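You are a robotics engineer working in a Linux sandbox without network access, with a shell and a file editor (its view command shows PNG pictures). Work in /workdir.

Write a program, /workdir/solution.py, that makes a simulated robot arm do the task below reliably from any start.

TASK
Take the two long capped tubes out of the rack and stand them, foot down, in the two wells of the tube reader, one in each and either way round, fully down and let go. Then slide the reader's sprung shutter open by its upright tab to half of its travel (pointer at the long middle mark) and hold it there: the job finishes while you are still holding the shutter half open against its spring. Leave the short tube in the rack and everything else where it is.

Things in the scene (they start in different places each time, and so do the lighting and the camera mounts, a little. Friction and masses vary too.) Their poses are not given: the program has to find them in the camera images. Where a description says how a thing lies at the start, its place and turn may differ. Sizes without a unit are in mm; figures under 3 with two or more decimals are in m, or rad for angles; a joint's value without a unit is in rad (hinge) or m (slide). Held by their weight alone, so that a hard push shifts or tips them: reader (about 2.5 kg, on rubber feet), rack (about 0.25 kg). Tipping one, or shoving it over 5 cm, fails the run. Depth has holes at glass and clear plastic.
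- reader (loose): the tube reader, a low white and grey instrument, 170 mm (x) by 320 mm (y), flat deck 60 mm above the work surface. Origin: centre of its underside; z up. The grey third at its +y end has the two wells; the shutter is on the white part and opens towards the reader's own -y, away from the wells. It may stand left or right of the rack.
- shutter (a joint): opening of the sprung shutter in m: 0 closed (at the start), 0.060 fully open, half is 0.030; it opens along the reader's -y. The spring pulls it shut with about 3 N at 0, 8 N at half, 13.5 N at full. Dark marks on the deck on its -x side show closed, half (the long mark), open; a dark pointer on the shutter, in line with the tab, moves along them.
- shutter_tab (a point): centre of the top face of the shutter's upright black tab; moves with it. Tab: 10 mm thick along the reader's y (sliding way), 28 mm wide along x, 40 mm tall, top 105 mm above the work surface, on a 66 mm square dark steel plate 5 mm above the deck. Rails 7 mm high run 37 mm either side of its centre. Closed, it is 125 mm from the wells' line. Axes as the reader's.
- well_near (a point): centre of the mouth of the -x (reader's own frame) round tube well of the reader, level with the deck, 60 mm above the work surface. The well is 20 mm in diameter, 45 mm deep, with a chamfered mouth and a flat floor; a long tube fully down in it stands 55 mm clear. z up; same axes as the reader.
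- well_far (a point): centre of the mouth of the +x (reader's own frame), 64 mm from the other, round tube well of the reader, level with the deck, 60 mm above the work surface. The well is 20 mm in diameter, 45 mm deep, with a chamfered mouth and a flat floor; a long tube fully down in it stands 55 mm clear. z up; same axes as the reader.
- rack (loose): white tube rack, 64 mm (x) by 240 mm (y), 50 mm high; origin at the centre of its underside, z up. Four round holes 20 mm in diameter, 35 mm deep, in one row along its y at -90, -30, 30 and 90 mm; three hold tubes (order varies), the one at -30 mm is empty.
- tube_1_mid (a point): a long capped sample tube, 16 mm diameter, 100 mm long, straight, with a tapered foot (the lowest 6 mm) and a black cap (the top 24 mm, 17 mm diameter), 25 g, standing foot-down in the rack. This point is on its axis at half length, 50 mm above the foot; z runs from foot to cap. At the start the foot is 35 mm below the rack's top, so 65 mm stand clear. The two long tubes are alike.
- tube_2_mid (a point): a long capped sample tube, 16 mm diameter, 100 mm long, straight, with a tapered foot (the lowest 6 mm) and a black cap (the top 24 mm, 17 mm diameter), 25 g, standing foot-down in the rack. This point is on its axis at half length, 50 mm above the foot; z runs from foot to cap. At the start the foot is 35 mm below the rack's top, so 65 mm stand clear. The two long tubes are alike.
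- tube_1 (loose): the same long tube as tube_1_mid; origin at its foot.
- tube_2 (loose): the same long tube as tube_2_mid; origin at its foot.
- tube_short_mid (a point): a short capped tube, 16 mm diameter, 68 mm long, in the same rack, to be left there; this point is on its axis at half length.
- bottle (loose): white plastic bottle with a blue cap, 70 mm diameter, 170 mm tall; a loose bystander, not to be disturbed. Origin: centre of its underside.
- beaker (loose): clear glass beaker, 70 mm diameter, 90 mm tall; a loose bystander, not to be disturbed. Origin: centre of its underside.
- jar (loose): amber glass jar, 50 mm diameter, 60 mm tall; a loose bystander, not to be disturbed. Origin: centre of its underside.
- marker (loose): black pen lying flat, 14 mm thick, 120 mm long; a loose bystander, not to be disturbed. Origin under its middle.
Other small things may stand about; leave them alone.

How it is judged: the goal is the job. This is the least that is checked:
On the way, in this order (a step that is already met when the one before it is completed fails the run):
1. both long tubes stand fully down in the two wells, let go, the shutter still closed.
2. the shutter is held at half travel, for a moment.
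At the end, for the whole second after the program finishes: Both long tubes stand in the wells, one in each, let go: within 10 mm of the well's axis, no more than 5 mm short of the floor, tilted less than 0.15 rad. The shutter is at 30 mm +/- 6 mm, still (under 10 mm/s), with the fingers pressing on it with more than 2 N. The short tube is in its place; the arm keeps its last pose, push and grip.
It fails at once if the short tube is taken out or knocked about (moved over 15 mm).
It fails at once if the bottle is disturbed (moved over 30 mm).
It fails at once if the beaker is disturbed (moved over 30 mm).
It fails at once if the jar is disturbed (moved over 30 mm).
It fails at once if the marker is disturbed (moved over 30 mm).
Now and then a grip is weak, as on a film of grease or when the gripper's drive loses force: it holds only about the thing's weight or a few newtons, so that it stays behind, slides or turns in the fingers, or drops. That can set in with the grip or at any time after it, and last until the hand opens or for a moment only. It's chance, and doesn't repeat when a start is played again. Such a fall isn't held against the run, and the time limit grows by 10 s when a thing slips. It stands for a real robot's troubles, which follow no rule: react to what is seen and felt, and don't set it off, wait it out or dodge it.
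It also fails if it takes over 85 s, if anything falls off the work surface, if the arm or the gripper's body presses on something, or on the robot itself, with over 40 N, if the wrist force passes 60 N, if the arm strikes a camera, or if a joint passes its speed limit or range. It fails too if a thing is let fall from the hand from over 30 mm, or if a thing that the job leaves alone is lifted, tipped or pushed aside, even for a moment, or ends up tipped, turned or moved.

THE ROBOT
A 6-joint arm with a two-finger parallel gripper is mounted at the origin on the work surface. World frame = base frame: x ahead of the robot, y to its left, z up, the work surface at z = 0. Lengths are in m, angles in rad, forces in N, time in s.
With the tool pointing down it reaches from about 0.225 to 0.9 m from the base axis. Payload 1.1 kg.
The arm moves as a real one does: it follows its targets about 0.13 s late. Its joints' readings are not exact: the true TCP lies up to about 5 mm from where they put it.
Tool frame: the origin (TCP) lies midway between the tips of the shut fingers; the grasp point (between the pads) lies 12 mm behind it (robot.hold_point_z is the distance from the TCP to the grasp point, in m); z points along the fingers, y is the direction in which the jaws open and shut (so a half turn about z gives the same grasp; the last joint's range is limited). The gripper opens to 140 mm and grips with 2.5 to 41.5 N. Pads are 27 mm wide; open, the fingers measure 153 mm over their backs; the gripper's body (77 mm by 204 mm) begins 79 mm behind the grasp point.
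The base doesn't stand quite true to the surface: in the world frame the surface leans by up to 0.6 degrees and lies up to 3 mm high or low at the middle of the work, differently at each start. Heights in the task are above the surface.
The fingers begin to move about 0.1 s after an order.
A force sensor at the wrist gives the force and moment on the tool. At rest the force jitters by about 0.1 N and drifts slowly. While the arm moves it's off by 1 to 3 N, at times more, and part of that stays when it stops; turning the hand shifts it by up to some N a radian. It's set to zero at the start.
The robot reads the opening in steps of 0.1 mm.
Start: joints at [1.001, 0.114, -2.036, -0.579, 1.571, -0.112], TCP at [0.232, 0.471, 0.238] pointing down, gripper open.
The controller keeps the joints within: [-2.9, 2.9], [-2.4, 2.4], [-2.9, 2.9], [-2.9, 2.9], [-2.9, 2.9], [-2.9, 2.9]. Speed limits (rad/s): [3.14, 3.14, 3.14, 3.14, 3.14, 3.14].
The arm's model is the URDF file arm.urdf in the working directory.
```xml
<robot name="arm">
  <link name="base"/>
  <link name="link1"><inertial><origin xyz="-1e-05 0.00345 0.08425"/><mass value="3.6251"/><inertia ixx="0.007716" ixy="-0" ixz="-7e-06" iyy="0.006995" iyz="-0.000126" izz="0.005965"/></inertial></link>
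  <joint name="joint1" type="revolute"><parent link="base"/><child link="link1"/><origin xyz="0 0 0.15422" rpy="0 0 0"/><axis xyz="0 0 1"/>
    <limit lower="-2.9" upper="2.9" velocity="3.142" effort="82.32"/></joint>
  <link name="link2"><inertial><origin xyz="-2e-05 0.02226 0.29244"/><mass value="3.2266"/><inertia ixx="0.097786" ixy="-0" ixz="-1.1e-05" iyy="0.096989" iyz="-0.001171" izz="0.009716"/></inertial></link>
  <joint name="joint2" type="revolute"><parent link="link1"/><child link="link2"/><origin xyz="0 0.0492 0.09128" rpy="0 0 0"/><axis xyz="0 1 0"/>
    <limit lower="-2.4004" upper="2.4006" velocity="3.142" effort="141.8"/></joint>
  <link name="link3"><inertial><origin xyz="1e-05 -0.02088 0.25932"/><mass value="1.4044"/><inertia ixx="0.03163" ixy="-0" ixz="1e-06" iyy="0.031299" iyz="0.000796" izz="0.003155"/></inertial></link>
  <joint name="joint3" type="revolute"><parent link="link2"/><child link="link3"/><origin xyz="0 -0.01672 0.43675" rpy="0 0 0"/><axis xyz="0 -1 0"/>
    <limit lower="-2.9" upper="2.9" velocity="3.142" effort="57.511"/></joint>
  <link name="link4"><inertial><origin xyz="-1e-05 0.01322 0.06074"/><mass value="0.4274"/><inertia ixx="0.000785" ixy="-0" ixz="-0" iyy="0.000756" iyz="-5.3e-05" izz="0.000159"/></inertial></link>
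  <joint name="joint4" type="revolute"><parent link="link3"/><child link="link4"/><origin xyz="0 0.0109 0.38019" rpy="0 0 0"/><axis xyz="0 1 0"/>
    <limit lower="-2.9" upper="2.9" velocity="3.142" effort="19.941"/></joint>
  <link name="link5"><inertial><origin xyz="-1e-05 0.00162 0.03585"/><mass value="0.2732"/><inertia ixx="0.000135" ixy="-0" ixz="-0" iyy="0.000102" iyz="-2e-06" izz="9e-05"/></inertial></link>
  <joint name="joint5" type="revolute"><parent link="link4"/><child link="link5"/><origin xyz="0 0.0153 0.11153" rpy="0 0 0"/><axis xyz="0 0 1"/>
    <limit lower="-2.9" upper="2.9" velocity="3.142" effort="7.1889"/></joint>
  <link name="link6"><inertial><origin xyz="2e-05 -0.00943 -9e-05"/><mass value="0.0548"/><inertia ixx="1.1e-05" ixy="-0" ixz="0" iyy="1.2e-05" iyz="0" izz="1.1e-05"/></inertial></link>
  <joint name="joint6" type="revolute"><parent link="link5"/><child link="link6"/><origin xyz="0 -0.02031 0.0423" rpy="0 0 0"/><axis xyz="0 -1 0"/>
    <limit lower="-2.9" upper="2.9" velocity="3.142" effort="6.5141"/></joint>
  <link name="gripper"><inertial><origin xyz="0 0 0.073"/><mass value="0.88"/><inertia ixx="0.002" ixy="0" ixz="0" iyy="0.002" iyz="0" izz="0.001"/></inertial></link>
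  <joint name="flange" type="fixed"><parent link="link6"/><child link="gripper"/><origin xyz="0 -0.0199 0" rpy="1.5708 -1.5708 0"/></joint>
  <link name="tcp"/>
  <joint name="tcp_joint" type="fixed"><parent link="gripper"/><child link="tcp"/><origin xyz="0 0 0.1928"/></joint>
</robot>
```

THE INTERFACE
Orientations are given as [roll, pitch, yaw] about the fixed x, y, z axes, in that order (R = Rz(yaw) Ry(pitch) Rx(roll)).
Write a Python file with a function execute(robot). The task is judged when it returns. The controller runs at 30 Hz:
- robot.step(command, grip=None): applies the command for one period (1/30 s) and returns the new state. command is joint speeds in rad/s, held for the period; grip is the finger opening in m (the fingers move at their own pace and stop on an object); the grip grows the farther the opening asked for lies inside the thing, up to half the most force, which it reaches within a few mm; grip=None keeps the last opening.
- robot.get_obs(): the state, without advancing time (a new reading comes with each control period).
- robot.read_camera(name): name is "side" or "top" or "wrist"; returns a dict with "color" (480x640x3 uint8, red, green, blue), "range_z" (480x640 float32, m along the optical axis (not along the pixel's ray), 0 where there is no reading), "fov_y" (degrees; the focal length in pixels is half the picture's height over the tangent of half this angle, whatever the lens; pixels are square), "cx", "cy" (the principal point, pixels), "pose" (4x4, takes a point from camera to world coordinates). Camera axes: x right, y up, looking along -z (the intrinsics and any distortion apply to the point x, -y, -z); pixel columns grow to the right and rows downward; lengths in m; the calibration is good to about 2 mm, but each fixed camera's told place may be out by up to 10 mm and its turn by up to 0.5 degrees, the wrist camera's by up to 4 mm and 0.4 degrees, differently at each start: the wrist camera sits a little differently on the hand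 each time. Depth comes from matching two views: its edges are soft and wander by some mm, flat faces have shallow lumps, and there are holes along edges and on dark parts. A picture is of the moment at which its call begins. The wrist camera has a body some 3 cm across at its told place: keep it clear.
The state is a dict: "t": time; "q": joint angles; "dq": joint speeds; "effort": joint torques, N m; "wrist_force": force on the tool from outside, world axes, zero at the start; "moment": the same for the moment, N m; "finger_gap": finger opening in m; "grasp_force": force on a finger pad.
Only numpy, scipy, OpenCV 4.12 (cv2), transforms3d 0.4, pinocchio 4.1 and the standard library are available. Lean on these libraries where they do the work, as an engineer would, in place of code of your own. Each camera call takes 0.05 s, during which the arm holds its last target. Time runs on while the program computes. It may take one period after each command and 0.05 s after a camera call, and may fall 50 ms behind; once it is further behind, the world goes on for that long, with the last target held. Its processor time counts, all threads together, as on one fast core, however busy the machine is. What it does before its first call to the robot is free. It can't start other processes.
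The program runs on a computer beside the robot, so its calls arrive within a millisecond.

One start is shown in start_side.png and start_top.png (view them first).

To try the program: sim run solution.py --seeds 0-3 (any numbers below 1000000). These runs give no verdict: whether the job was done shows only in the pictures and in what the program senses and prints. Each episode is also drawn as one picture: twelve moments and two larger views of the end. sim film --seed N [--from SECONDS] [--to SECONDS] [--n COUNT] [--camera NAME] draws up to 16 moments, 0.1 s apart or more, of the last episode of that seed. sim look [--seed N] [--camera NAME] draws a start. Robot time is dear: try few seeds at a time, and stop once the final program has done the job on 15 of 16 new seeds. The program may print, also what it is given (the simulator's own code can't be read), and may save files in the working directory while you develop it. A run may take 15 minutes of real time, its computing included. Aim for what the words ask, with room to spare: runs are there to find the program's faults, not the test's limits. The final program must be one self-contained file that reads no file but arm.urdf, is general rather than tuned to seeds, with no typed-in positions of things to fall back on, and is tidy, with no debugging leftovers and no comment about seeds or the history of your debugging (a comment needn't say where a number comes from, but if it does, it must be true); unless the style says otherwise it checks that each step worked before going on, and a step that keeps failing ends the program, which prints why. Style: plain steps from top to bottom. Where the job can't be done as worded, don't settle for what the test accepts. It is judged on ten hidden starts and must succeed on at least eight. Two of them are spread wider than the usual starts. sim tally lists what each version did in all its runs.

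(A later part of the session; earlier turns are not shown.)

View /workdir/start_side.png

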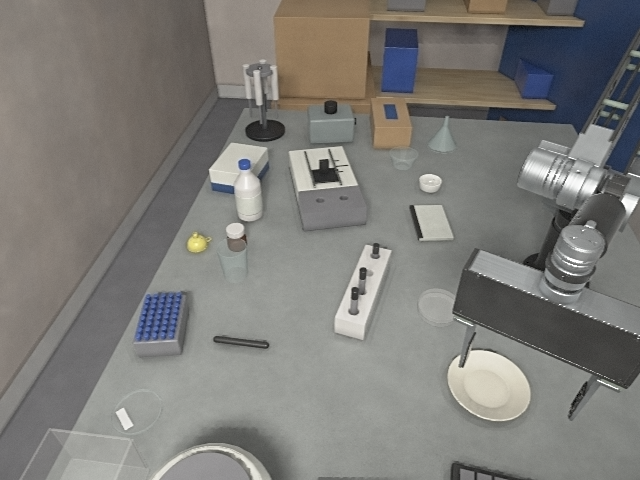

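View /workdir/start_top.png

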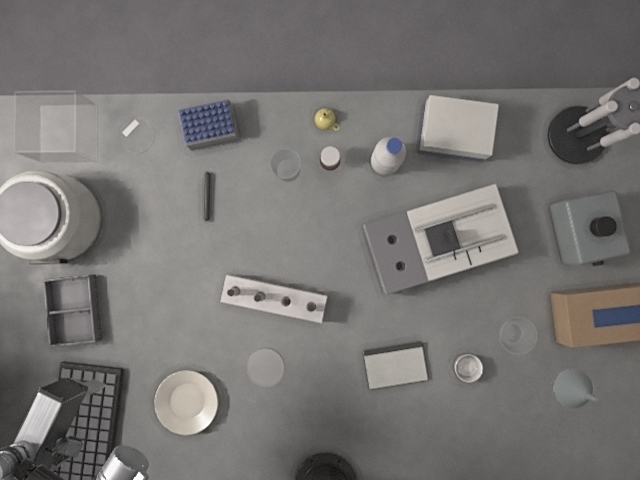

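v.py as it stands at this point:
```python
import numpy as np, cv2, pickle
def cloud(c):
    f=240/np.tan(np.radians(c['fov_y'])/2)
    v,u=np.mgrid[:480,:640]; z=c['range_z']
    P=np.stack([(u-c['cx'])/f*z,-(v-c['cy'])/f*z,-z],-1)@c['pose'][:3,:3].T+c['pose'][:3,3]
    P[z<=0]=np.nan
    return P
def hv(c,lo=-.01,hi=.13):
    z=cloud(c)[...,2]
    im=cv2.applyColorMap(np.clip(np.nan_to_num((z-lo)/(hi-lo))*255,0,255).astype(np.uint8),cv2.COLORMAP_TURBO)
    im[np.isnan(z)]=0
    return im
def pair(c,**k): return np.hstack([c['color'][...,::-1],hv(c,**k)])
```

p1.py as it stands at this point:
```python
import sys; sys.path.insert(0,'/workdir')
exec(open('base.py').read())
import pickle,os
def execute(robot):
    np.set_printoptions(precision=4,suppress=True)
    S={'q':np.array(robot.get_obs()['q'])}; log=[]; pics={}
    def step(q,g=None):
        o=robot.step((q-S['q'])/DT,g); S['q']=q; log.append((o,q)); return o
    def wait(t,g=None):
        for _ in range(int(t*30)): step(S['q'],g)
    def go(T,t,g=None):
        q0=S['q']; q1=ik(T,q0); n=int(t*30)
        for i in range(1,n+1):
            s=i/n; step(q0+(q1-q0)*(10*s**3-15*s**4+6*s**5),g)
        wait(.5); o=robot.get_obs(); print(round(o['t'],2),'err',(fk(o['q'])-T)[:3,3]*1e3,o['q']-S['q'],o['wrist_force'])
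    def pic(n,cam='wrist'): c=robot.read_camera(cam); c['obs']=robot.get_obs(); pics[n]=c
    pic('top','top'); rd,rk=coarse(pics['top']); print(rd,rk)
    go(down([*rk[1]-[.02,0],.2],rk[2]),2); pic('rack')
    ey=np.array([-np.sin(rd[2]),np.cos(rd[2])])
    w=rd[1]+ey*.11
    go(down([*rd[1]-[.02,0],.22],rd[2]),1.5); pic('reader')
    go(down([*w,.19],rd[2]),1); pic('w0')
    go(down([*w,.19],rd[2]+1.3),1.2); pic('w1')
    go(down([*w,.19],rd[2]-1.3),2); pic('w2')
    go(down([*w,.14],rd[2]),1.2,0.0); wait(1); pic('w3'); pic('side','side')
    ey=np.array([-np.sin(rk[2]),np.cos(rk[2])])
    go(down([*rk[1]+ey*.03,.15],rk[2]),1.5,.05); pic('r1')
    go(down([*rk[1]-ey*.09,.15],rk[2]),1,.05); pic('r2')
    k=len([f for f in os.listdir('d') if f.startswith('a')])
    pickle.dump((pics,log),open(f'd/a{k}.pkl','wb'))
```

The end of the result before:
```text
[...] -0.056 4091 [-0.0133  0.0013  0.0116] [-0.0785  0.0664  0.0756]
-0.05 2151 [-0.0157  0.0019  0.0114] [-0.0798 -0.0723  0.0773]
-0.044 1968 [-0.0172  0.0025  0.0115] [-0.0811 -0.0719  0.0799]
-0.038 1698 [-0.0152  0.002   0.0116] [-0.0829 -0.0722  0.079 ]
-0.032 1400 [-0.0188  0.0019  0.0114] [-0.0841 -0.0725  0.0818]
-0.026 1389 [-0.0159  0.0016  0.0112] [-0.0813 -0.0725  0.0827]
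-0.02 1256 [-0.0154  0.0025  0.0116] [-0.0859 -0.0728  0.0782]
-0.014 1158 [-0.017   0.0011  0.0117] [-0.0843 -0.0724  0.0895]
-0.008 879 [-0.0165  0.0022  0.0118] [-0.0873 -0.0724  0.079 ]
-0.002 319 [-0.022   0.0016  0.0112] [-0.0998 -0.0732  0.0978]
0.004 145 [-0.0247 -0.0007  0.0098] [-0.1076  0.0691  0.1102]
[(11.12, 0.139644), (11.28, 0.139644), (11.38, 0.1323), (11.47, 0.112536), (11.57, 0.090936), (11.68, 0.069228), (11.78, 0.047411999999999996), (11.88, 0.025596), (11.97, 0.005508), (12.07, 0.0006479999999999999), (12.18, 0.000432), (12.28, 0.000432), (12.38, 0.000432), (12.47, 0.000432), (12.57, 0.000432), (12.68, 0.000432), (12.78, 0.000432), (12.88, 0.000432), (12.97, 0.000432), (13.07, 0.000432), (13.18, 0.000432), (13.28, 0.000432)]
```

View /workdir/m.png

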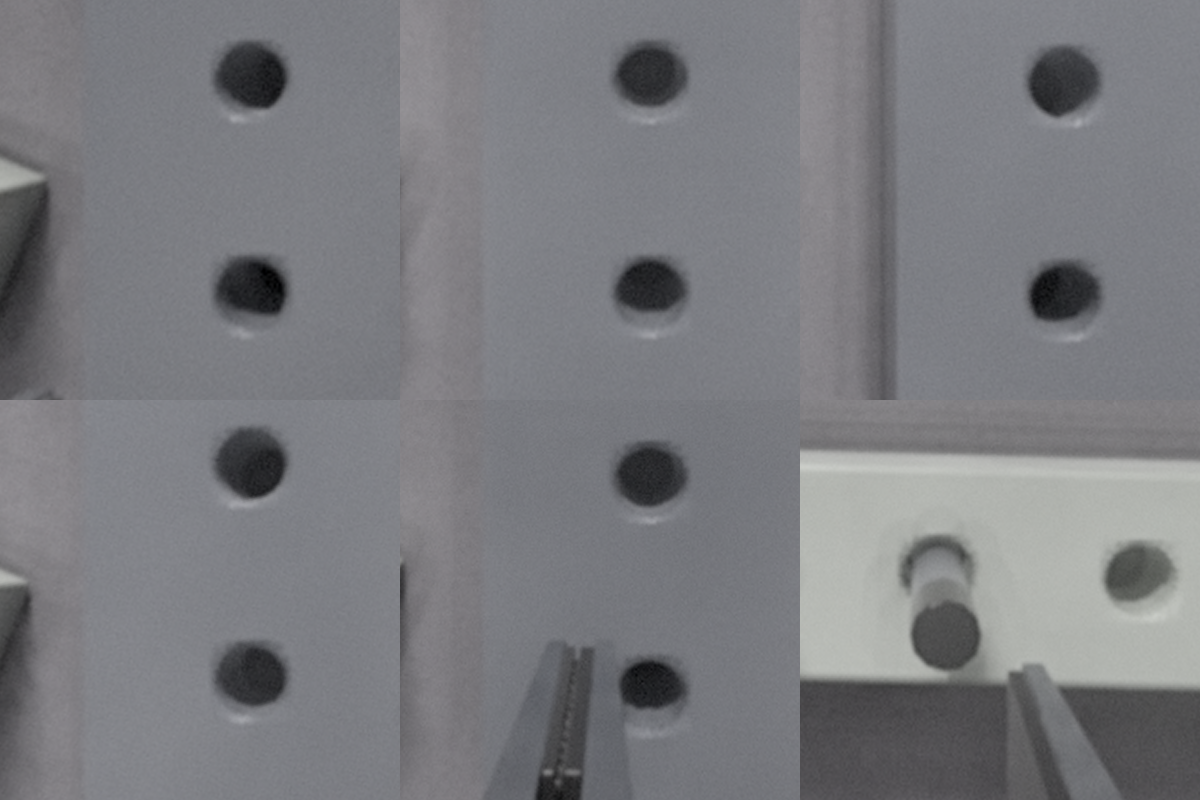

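```bash
cd /workdir; cat > t2.py <<'E'
exec(open('t1.py').read().split('w=rd')[0])
import time
w=rd[1]+np.array([-np.sin(rd[2]),np.cos(rd[2])])*.11
ex=np.array([np.cos(rd[2]),np.sin(rd[2])]);ey=np.array([-ex[1],ex[0]])
def wellfit(c,cen,z,R):
    res=.00025;n=240
    g=rect(c,cen,rd[2],z,n,res).astype('f4').mean(2); g=cv2.GaussianBlur(g,(0,0),1.5)
    a,b=np.mgrid[-n//2:n//2,-n//2:n//2]
    A=np.stack([a,b,a*0+1],-1).reshape(-1,3);k=abs(g.ravel()-np.median(g))<8
    bg=(A@np.linalg.lstsq(A[k],g.ravel()[k],rcond=None)[0]).reshape(n,n)
    D=np.minimum(abs(g/bg-1),.08).astype('f4')
    r=np.hypot(*np.mgrid[-64:65,-64:65])*res
    i=(r<R)&(r>R-.002);o=(r>=R)&(r<R+.002)
    S=cv2.filter2D(D,-1,(i/i.sum()-o/o.sum()).astype('f4'))
    p=np.unravel_index(S.argmax(),S.shape)
    im=cv2.cvtColor((D/.08*255).astype('u1'),8);cv2.circle(im,p[::-1],int(R/res),(0,0,255))
    return cen-(p[0]-n/2)*res*ex-(p[1]-n/2)*res*ey,S.max(),im
for R in(.0115,.012,.0125):
  rows=[];A=[];B=[];ims=[]
  for k in ['reader','w0','w1','w2']:
    c=d[k];r=[wellfit(c,w+s*.032*ex,.0631,R) for s in(-1,1)]
    m=(r[0][0]+r[1][0])/2;ims.append(np.vstack([r[1][2],r[0][2]]))
    print(R,k,m,np.linalg.norm(r[0][0]-r[1][0]),r[0][1],r[1][1])
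    if k!='reader':A.append(np.c_[np.eye(2),fk(c['obs']['q'])[:2,:2]]);B.append(m)
  x,res,_,_=np.linalg.lstsq(np.vstack(A),np.hstack(B),rcond=None);print(x,np.sqrt(res))
  if R==.012:cv2.imwrite('m.png',np.hstack(ims))
for k in ['rack','reader','w0','w1','r1','r2']:
    c=d[k];T=fk(c['obs']['q']);P=(cloud(c).reshape(-1,3)-T[:3,3])@T[:3,:3];g=c['obs']['finger_gap']/2
    m=(P[:,2]>-.045)&(P[:,2]<-.01)&(abs(P[:,0])<.006)
    ys=[np.median(P[m&(abs(P[:,1]-s*g)<.01),1]) for s in(-1,1)]
    m=(P[:,2]>-.045)&(P[:,2]<-.01)&(abs(P[:,0])<.025)
    print(k,np.mean(ys),np.diff(ys)-2*g,[np.percentile(P[m&(abs(P[:,1]-s*g)<.015),0],90) for s in(-1,1)])
E
python t2.py
```

View /workdir/m.png

```text
0.0115 reader [ 0.5638 -0.0861] 0.06475434348366142 0.033895418 0.0362335
0.0115 w0 [ 0.5643 -0.0849] 0.0647504826236839 0.030780138 0.034817856
0.0115 w1 [ 0.5632 -0.0876] 0.06375049019419383 0.03169231 0.035335544
0.0115 w2 [ 0.5677 -0.0831] 0.06428112086763876 0.03627648 0.03474642
[ 0.5662 -0.0863 -0.0016 -0.0025] [0.0011]
0.012 reader [ 0.5635 -0.0852] 0.06450436031773354 0.035152808 0.040055394
0.012 w0 [ 0.564 -0.084] 0.06525047892544548 0.03293345 0.03529508
0.012 w1 [ 0.5634 -0.0879] 0.06400195309519857 0.02884541 0.03323457
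0.012 w2 [ 0.5678 -0.0831] 0.06400195309519856 0.03981114 0.039810255
[ 0.5663 -0.0861 -0.0018 -0.0028] [0.0002]
0.0125 reader [ 0.5628 -0.0848] 0.06350049212407725 0.040358674 0.04205464
0.0125 w0 [ 0.5636 -0.0841] 0.06725046468240949 0.035641678 0.0333326
0.0125 w1 [ 0.5627 -0.0885] 0.06625047169643401 0.025744662 0.02744992
0.0125 w2 [ 0.5681 -0.083 ] 0.06399999999999997 0.03959912 0.03863083
[ 0.5662 -0.0866 -0.002  -0.0033] [0.0004]
rack -0.003313166652548348 [0.0008] [np.float64(0.010680101593397056), np.float64(0.010916899351148267)]
reader -0.0031815970902333637 [0.0006] [np.float64(0.010504072632748322), np.float64(0.011121006160206951)]
w0 -0.003294763897236569 [0.0009] [np.float64(0.010392941249007222), np.float64(0.011125191913443654)]
w1 -0.0032407763163527087 [0.0008] [np.float64(0.01059663461149535), np.float64(0.01117788351768011)]
r1 -0.0031042069229498728 [0.] [np.float64(0.011242313781416432), np.float64(0.011610081140554007)]
r2 -0.0030987232943486716 [0.0002] [np.float64(0.01140476630879226), np.float64(0.011805643167986525)]
```

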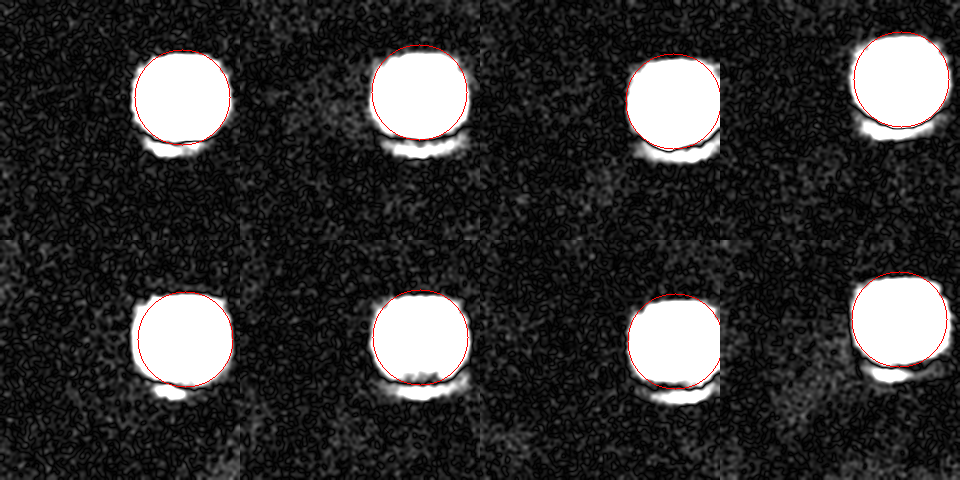

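```bash
cd /workdir; cat > t3.py <<'E'
exec(open('t2.py').read().split('for R in')[0].replace("D=np.minimum(abs(g/bg-1),.08).astype('f4')","D=np.minimum(abs(g/bg-1),.08).astype('f4');D=cv2.morphologyEx(D,cv2.MORPH_CLOSE,cv2.getStructuringElement(2,(21,21)))"))
w=w-.019*ey
for R in(.012,.0125,.013,.0135):
  ims=[]
  for k in ['reader','w0','w1','w2']:
    c=d[k];r=[wellfit(c,w+s*.032*ex,.0631,R) for s in(-1,1)]
    m=(r[0][0]+r[1][0])/2;ims.append(np.vstack([r[1][2],r[0][2]]))
    print(R,k,(m-w)@ex,(m-w)@ey,np.linalg.norm(r[0][0]-r[1][0]),r[0][1],r[1][1])
  if R==.013:cv2.imwrite('m.png',np.hstack(ims))
for k in ['reader','w0','w1','w2']:
    c=d[k];g=rect(c,w-.07*ey,rd[2],.0631,800,.00025).mean(2)[:,360:440].mean(1);gr=np.gradient(g)
    a,b=gr[:120].argmax(),680+gr[680:].argmin()
    P=cloud(c).reshape(-1,3);f=240/np.tan(np.radians(c['fov_y'])/2);cp=c['pose'][:3,3]
    Q=cp+(P-cp)*((.0631-cp[2])/(P[:,2]-cp[2]))[:,None]
    o=[]
    for s in(-1,1):
        m=(np.linalg.norm(Q[:,:2]-w-s*.032*ex,axis=1)<.022)&(P[:,2]<.058); o.append(Q[m,:2].mean(0))
    o=np.mean(o,0)-w
    print(k,'edges',(400-(a+b)/2)*.00025,(b-a)*.00025,'depth',o@ex,o@ey)
E
python t3.py
```

View /workdir/m.png

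```text
0.012 reader 0.005124999999999901 0.0035000000000000205 0.06425194549583686 0.030155266 0.036122862
0.012 w0 0.005374999999999971 0.004125000000000012 0.0647504826236839 0.03252488 0.029221952
0.012 w1 0.0040000000000000105 -8.480558518132868e-18 0.06400195309519857 0.03338078 0.031497803
0.012 w2 0.009625000000000022 0.003624999999999985 0.06425048637948191 0.033033255 0.031191487
0.0125 reader 0.004999999999999987 0.0037500000000000007 0.06399999999999997 0.03701572 0.04134665
0.0125 w0 0.004999999999999888 0.004125000000000029 0.06450048449430436 0.036569815 0.033648714
0.0125 w1 0.0034999999999999016 -0.00012499999999996832 0.06350049212407725 0.03669128 0.03640392
0.0125 w2 0.00924999999999995 0.0038750000000000143 0.06400048827938734 0.036438003 0.03684747
0.013 reader 0.004625000000000011 0.0037499999999999886 0.06375000000000001 0.037423853 0.04090562
0.013 w0 0.003999999999999882 0.003875000000000038 0.06450048449430436 0.038335867 0.036682986
0.013 w1 0.002499999999999999 -0.0003750000000000009 0.06400048827938734 0.038516715 0.039692275
0.013 w2 0.00862500000000003 0.003999999999999993 0.06424999999999992 0.03577257 0.038873825
0.0135 reader 0.004249999999999932 0.0037500000000000185 0.06399999999999997 0.03317026 0.03626474
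0.0135 w0 0.00375000000000004 0.0038749999999999874 0.06450048449430436 0.037708 0.037203614
0.0135 w1 0.002499999999999996 -0.0005000000000000004 0.06399999999999997 0.037674185 0.038868748
0.0135 w2 0.008249999999999954 0.004250000000000009 0.06449999999999997 0.034132816 0.036844026
reader edges 0.0045000000000000005 0.1685 depth 0.004508141977166859 0.002301848302633193
w0 edges 0.0045000000000000005 0.169 depth 0.004611360623959983 0.004598919273634435
w1 edges 0.00275 0.169 depth 0.0021967561295167344 0.0012051919850607034
w2 edges 0.00825 0.1685 depth 0.008560139947220016 0.003223426204693105
```

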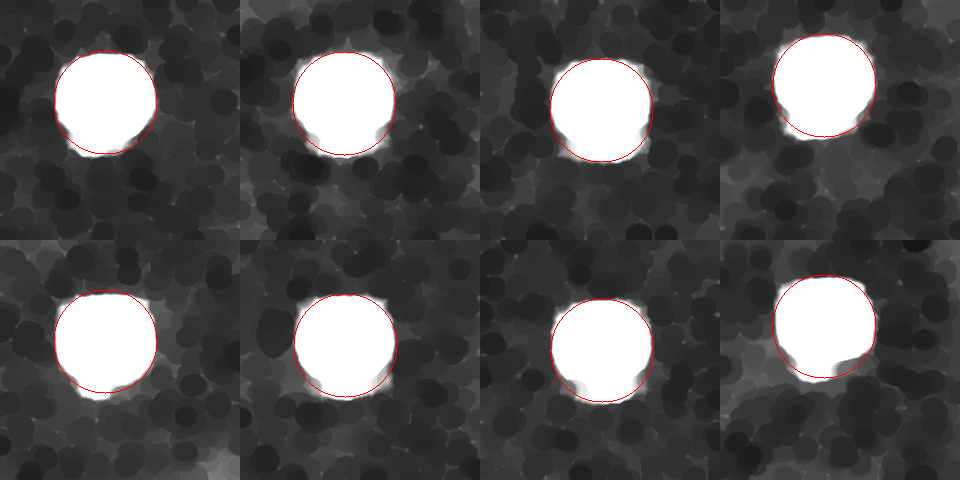

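```bash
cd /workdir; cat > p2.py <<'E'
exec(open('p1.py').read().split("    pic('top','top')")[0]+'''
    def line(T,t,g=None,stop=None):
        T0=fk(S['q']); n=int(t*30)
        for i in range(1,n+1):
            s=i/n; s=s if stop else 10*s**3-15*s**4+6*s**5; X=T.copy(); X[:3,3]=T0[:3,3]+s*(T-T0)[:3,3]; o=step(ik(X,S['q']),g)
            if stop and stop(o): break
    pic('top','top'); rd,rk=coarse(pics['top'])
    ey=np.array([-np.sin(rk[2]),np.cos(rk[2])]); cal=np.array([.0022,.0031,0])
    def cl(n):
        T=fk(pics[n]['obs']['q']); return cloud(pics[n]).reshape(-1,3)+T[:3,:3]@cal
    p=rk[1]+ey*.03
    go(down([*p,.15],rk[2]),2.3,.045); pic('r1'); P=cl('r1')
    P=P[(np.linalg.norm(P[:,:2]-p,axis=1)<.025)&(P[:,2]<.13)&(P[:,2]>.1)]; z=np.percentile(P[:,2],70); cap=P[abs(P[:,2]-z)<.002].mean(0); print(cap)
    sag=np.array([.0009,0,.0007])
    go(down(cap+[0,0,.01]-sag,rk[2]),.5); line(down(cap-[0,0,.035]-sag,rk[2]),.8); wait(.3); pic('g0'); wait(.7,0.008); pic('g1'); print(robot.get_obs())
    line(down(cap+[0,0,.09],rk[2]),1.2); wait(.4); pic('g2'); print(robot.get_obs())
    ex=np.array([np.cos(rd[2]),np.sin(rd[2])]);ey=np.array([-ex[1],ex[0]])
    w=np.array([.5662,-.0866])-.0015*ex
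    go(down([*(w+.032*ex),.2],rd[2]),1.2); pic('h0'); go(down([*(w+.032*ex),.14]-sag,rd[2]),.8); pic('h1')
    f0=robot.get_obs()['wrist_force']
    def st(o):
        print(round(fk(o['q'])[2,3],4),o['wrist_force']-f0,o['grasp_force']); return np.linalg.norm(o['wrist_force']-f0)>5
    line(down([*(w+.032*ex),.075]-sag,rd[2]),2.5,stop=st)
    for i in range(8): st(step(S['q']))
    pic('h2'); wait(.6,.04); line(down([*(w+.032*ex),.15],rd[2]),.8); wait(.3); pic('h3')
    go(down([*(w-.105*ey),.15],rd[2]),1,0); pic('s0')
    line(down([*(w-.105*ey),.085],rd[2]),1); wait(.3); pic('s1'); f0=robot.get_obs()['wrist_force']
    line(down([*(w-.143*ey),.085],rd[2]),1.5,stop=lambda o:print(round((w-fk(o['q'])[:2,3])@ey,4),o['wrist_force']-f0)); wait(.5); pic('s2')
    k=len([f for f in os.listdir('d') if f.startswith('a')])
    pickle.dump((pics,log),open(f'd/a{k}.pkl','wb'))
''')
E
sim run p2.py --seeds 1; python -c "
from v import *
d,log=pickle.load(open('d/a1.pkl','rb'))
cv2.imwrite('m.png',np.vstack([pair(d['g1'],hi=.15),pair(d['g2'],lo=.05,hi=.27),pair(d['h1'],lo=.04,hi=.2)]))
cv2.imwrite('m2.png',np.vstack([pair(d[k]) for k in ['h3','s1','s2']]))"
```

View /workdir/m.png

View /workdir/m2.png

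```text
seed 1: ran (21.87 s, 0.68 s of it while the program computed)
  peaks (forces smoothed over 0.04 s; joint_speed as a share of its limit): {'wrist_N': 12.15, 'joint_speed': 0.38}
  printed:
    3.52 err [0.8147 0.3224 0.7145] [ 0.0003 -0.0001  0.0013 -0.0008  0.      0.    ] [-3.5768  0.0321  0.0816]
    [0.5252 0.1518 0.1178]
    4.58 err [ 0.7411 -0.1096  0.3643] [-0.0004  0.0003  0.001  -0.0008 -0.      0.    ] [-3.4065 -0.082   0.0119]
    {'t': 6.475, 'q': array([ 0.1741,  0.4491, -2.1396, -1.0201,  1.5708,  0.2788]), 'dq': array([-0.0004,  0.0004,  0.0008, -0.0006,  0.0014, -0.0001]), 'effort': array([  1.4534, -17.5066,   6.0588,  -2.468 ,  -0.0756,  -0.1265]), 'wrist_force': array([-3.5136, -0.087 ,  0.2193]), 'moment': array([-0.0417,  0.0189, -0.0328]), 'grasp_force': 20.749872280284762, 'finger_gap': 0.015875999999999998}
    {'t': 8.125, 'q': array([ 0.1741,  0.2047, -2.0225, -0.6582,  1.5708,  0.2785]), 'dq': array([ 0.0001, -0.0001,  0.0013, -0.0004,  0.0006, -0.0001]), 'effort': array([  0.0375, -14.6294,  10.8516,  -1.633 ,  -0.0855,  -0.0851]), 'wrist_force': array([-3.2884, -0.1109, -0.1932]), 'moment': array([-0.0258,  0.0086, -0.0117]), 'grasp_force': 20.74986794963479, 'finger_gap': 0.015875999999999998}
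    9.82 err [0.7199 0.0282 0.8774] [ 0.0004 -0.0004  0.0011 -0.0008 -0.0002 -0.    ] [-2.5422 -0.4878 -0.2589]
    11.18 err [ 0.9004 -0.2082  0.6628] [ 0.      0.0001  0.0015 -0.0008 -0.     -0.    ] [-2.3639 -0.5594 -0.2903]
    0.1399 [0.107  0.1058 0.1102] 20.749848000705242
    0.1399 [ 0.2164 -0.0149  0.0235] 20.749855237081647
    0.1399 [0.0902 0.1114 0.1112] 20.74983263388276
    0.1399 [0.1551 0.1669 0.3874] 20.749958138912916
    0.1394 [0.2713 0.0559 0.1746] 20.74979013763368
    0.1388 [0.1463 0.1129 0.0156] 20.749709168449044
    0.1378 [0.0431 0.0371 0.1722] 20.74974551796913
    0.1368 [ 0.0492 -0.0206 -0.1093] 20.749617274850607
    0.1357 [-0.0467 -0.1254 -0.1767] 20.749861858785152
    0.1346 [-0.0831  0.0471  0.0138] 20.74978882446885
    0.1337 [-0.3758  0.0956 -0.0218] 20.749711794778705
    0.1327 [-0.1775 -0.0656 -0.1351] 20.749613447114825
    0.1317 [-0.1267 -0.1896  0.0502] 20.749649601057172
    0.1308 [-0.2233  0.0321 -0.2485] 20.75004014186561
    0.1299 [-0.1477 -0.1678  0.0918] 20.74987038038671
    0.1291 [0.1482 0.0862 0.0578] 20.749718667939305
    0.1282 [ 0.0482  0.1288 -0.0325] 20.75007908977568
    0.1273 [-0.0035  0.0762  0.0873] 20.749637922272086
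    0.1265 [-0.2264  0.0556  0.2605] 20.749864680692554
    0.1256 [0.0337 0.2467 0.2418] 20.74986968189478
    0.1247 [0.0716 0.0494 0.241 ] 20.749604757875204
    0.1239 [ 0.148  -0.0152  0.2666] 20.749999964609742
    0.123 [ 0.2456 -0.2876  0.0903] 20.749811371788383
    0.1221 [ 0.278  -0.1228  0.0258] 20.749719506129622
    0.1213 [0.0129 0.1561 0.1962] 20.749823804944754
    0.1204 [ 0.2194  0.0778 -0.1122] 20.749912820756435
    0.1195 [ 0.2542  0.06   -0.1527] 20.749959480017424
    0.1187 [ 0.1179  0.2165 -0.0538] 20.749881444498897
    0.1178 [-0.1975  0.307   0.2231] 20.749901309609413
    0.1169 [-0.1625  0.2733  0.4341] 20.749959591776133
    0.1161 [-0.0825  0.4309  0.1535] 20.749807935208082
    0.1152 [0.0439 0.1128 0.2985] 20.749786728993058
    0.1143 [ 0.1937 -0.033  -0.0096] 20.749999154359102
    0.1135 [0.0567 0.1295 0.0265] 20.749876387417316
    0.1126 [ 0.1825 -0.0933 -0.0161] 20.749846128746867
    0.1117 [-0.1143 -0.0062  0.3288] 20.750021561980247
    0.1108 [-0.1551  0.1319  0.2783] 20.7497326657176
    0.11 [-0.1955  0.1719  0.3736] 20.749708218500018
    0.1091 [-0.1779  0.0985  0.3346] 20.749495709314942
    0.1082 [0.1444 0.0967 0.1795] 20.749697797000408
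    0.1074 [0.1049 0.5719 0.1557] 20.74969422072172
    0.1065 [-0.0413  0.2069  0.1627] 20.749753285199404
    0.1057 [-0.2162  0.1108  0.3082] 20.749668767675757
    0.1048 [-0.2485  0.2491  0.4178] 20.7498640101403
    0.1039 [-0.2264 -0.1105  0.2075] 20.749876582995057
    0.103 [-0.3356  0.1237  0.3954] 20.749737471342087
    0.1022 [-0.2277  0.0517  0.1324] 20.750182550400496
    0.1013 [-0.0698  0.2009  0.1446] 20.749855572357774
    0.1004 [-0.0955  0.1459  0.0209] 20.749803157523274
    0.0996 [ 0.205   0.0593 -0.0169] 20.74984679929912
    0.0987 [0.2385 0.0455 0.2887] 20.74976404197514
    0.0978 [0.1276 0.224  0.3005] 20.749767227098346
    0.097 [ 0.2308 -0.1684  0.1772] 20.749947130680084
    0.0961 [-0.2764  0.1325  0.2659] 20.74983182363212
    0.0952 [-0.2094  0.1324  0.0947] 20.749725680798292
    0.0944 [ 0.0361  0.541  -0.0622] 20.749876527115703
    0.0935 [0.0913 0.3763 0.2777] 20.749830342829227
    0.0927 [-0.3161  0.0781  0.1337] 20.749893402680755
    0.0918 [-0.2045  0.1823  0.055 ] 20.74987876228988
    0.0909 [0.1453 0.0795 0.0983] 20.749839255586267
    0.09 [ 0.1185  0.4092 -0.0343] 20.74986582621932
    0.0892 [0.071  0.3717 0.1176] 20.749852135777473
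    0.0883 [ 0.1987  0.3318 -0.0824] 20.749886026605964
    0.0874 [0.0962 0.0737 0.1311] 20.749932937324047
    0.0866 [-0.1225  0.2966 -0.0562] 20.74991064146161
    0.0857 [ 0.0955 -0.0084 -0.1399] 20.749894743785262
    0.0848 [0.0414 0.0419 0.1817] 20.74983841739595
    0.084 [-0.2331  0.09    0.0807] 20.749949058517814
    0.0831 [ 0.0299  0.129  -0.245 ] 20.74980958364904
    0.0826 [-0.5177  0.4163  6.5089] 20.750689767301083
    0.0826 [-1.2871  0.8085  9.2683] 20.754727944731712
    0.0825 [-1.306   1.5875 11.6322] 20.757033191621304
    0.0825 [-1.4778  1.8625 12.2833] 20.76018784660846
    0.0824 [-1.5895  2.0152 12.3575] 20.76274621851926
    0.0825 [-1.8011  2.1603 12.2495] 20.763502447291557
    0.0825 [-1.8311  2.159  12.0939] 20.764269394236976
    0.0825 [-1.7236  2.2733 11.6997] 20.764588173369134
    0.0825 [-1.8544  2.2402 11.6072] 20.7647499525757
    17.12 err [ 0.7021 -0.2106  0.68  ] [ 0.0001 -0.0001  0.0011 -0.0008 -0.     -0.0001] [-2.6394 -0.3871  0.1273]
    0.1056 [-0.075  -0.2167 -0.2678]
    0.1056 [-0.0075  0.1657 -0.1276]
    0.1057 [-0.0402 -0.0511 -0.0878]
    0.106 [-0.0469  0.0985 -0.1177]
    0.1065 [ 0.0817  0.043  -0.1793]
    0.1073 [-0.0537 -0.1548 -0.1645]
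    0.1081 [ 0.0345 -0.0216 -0.0863]
    0.109 [-0.1837  0.2057 -0.1378]
    0.11 [ 0.0888  0.0477 -0.0662]
    0.1109 [-0.0534  0.046   0.0371]
    0.1118 [-0.1591 -0.0501  0.0112]
    0.1124 [-2.2375  3.1984  2.321 ]
    0.113 [-2.2558  2.7186  2.8133]
    0.1137 [-2.6024  2.9982  2.3442]
    0.1144 [-2.8731  3.0682  2.6549]
    0.1152 [-3.0676  3.1088  2.4448]
    0.1161 [-3.159   3.1177  2.7241]
    0.1169 [-3.5926  3.0218  2.6364]
    0.1178 [-3.7591  3.2289  2.9536]
    0.1187 [-3.6033  3.5656  3.0582]
    0.1196 [-3.4778  3.6519  3.1586]
    0.1205 [-3.5539  3.5576  3.1682]
    0.1214 [-3.5729  4.0736  3.1087]
    0.1222 [-3.8295  3.9439  3.4759]
    0.123 [-3.8753  4.3316  3.4394]
    0.1238 [-3.7642  4.1238  3.5444]
    0.1246 [-3.9244  4.4923  3.8851]
    0.1254 [-4.0117  4.4808  3.9675]
    0.1262 [-4.2419  4.7047  4.1387]
    0.127 [-4.4299  4.6218  3.9953]
    0.1278 [-4.4317  4.9528  4.1258]
    0.1286 [-4.6686  4.9662  4.3076]
    0.1294 [-4.858   5.2051  4.4934]
    0.1303 [-5.1933  5.341   4.7599]
    0.131 [-5.1409  5.3203  4.9202]
    0.1319 [-5.153   5.72    4.6929]
    0.1327 [-4.9285  5.6801  4.9178]
    0.1334 [-4.8992  5.6473  4.8908]
    0.1343 [-4.9787  5.8412  5.1408]
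    0.1351 [-5.2774  6.0243  5.0937]
    0.1359 [-5.4795  6.4824  5.2711]
    0.1367 [-5.5863  6.2941  5.1742]
    0.1375 [-5.7665  6.6264  5.7375]
    0.1383 [-5.8916  6.4882  5.6879]
    0.1391 [-6.015   6.8326  5.6243]
seed 1 drawn, picture: /workdir/pics/film_4_1.png
1 run
```

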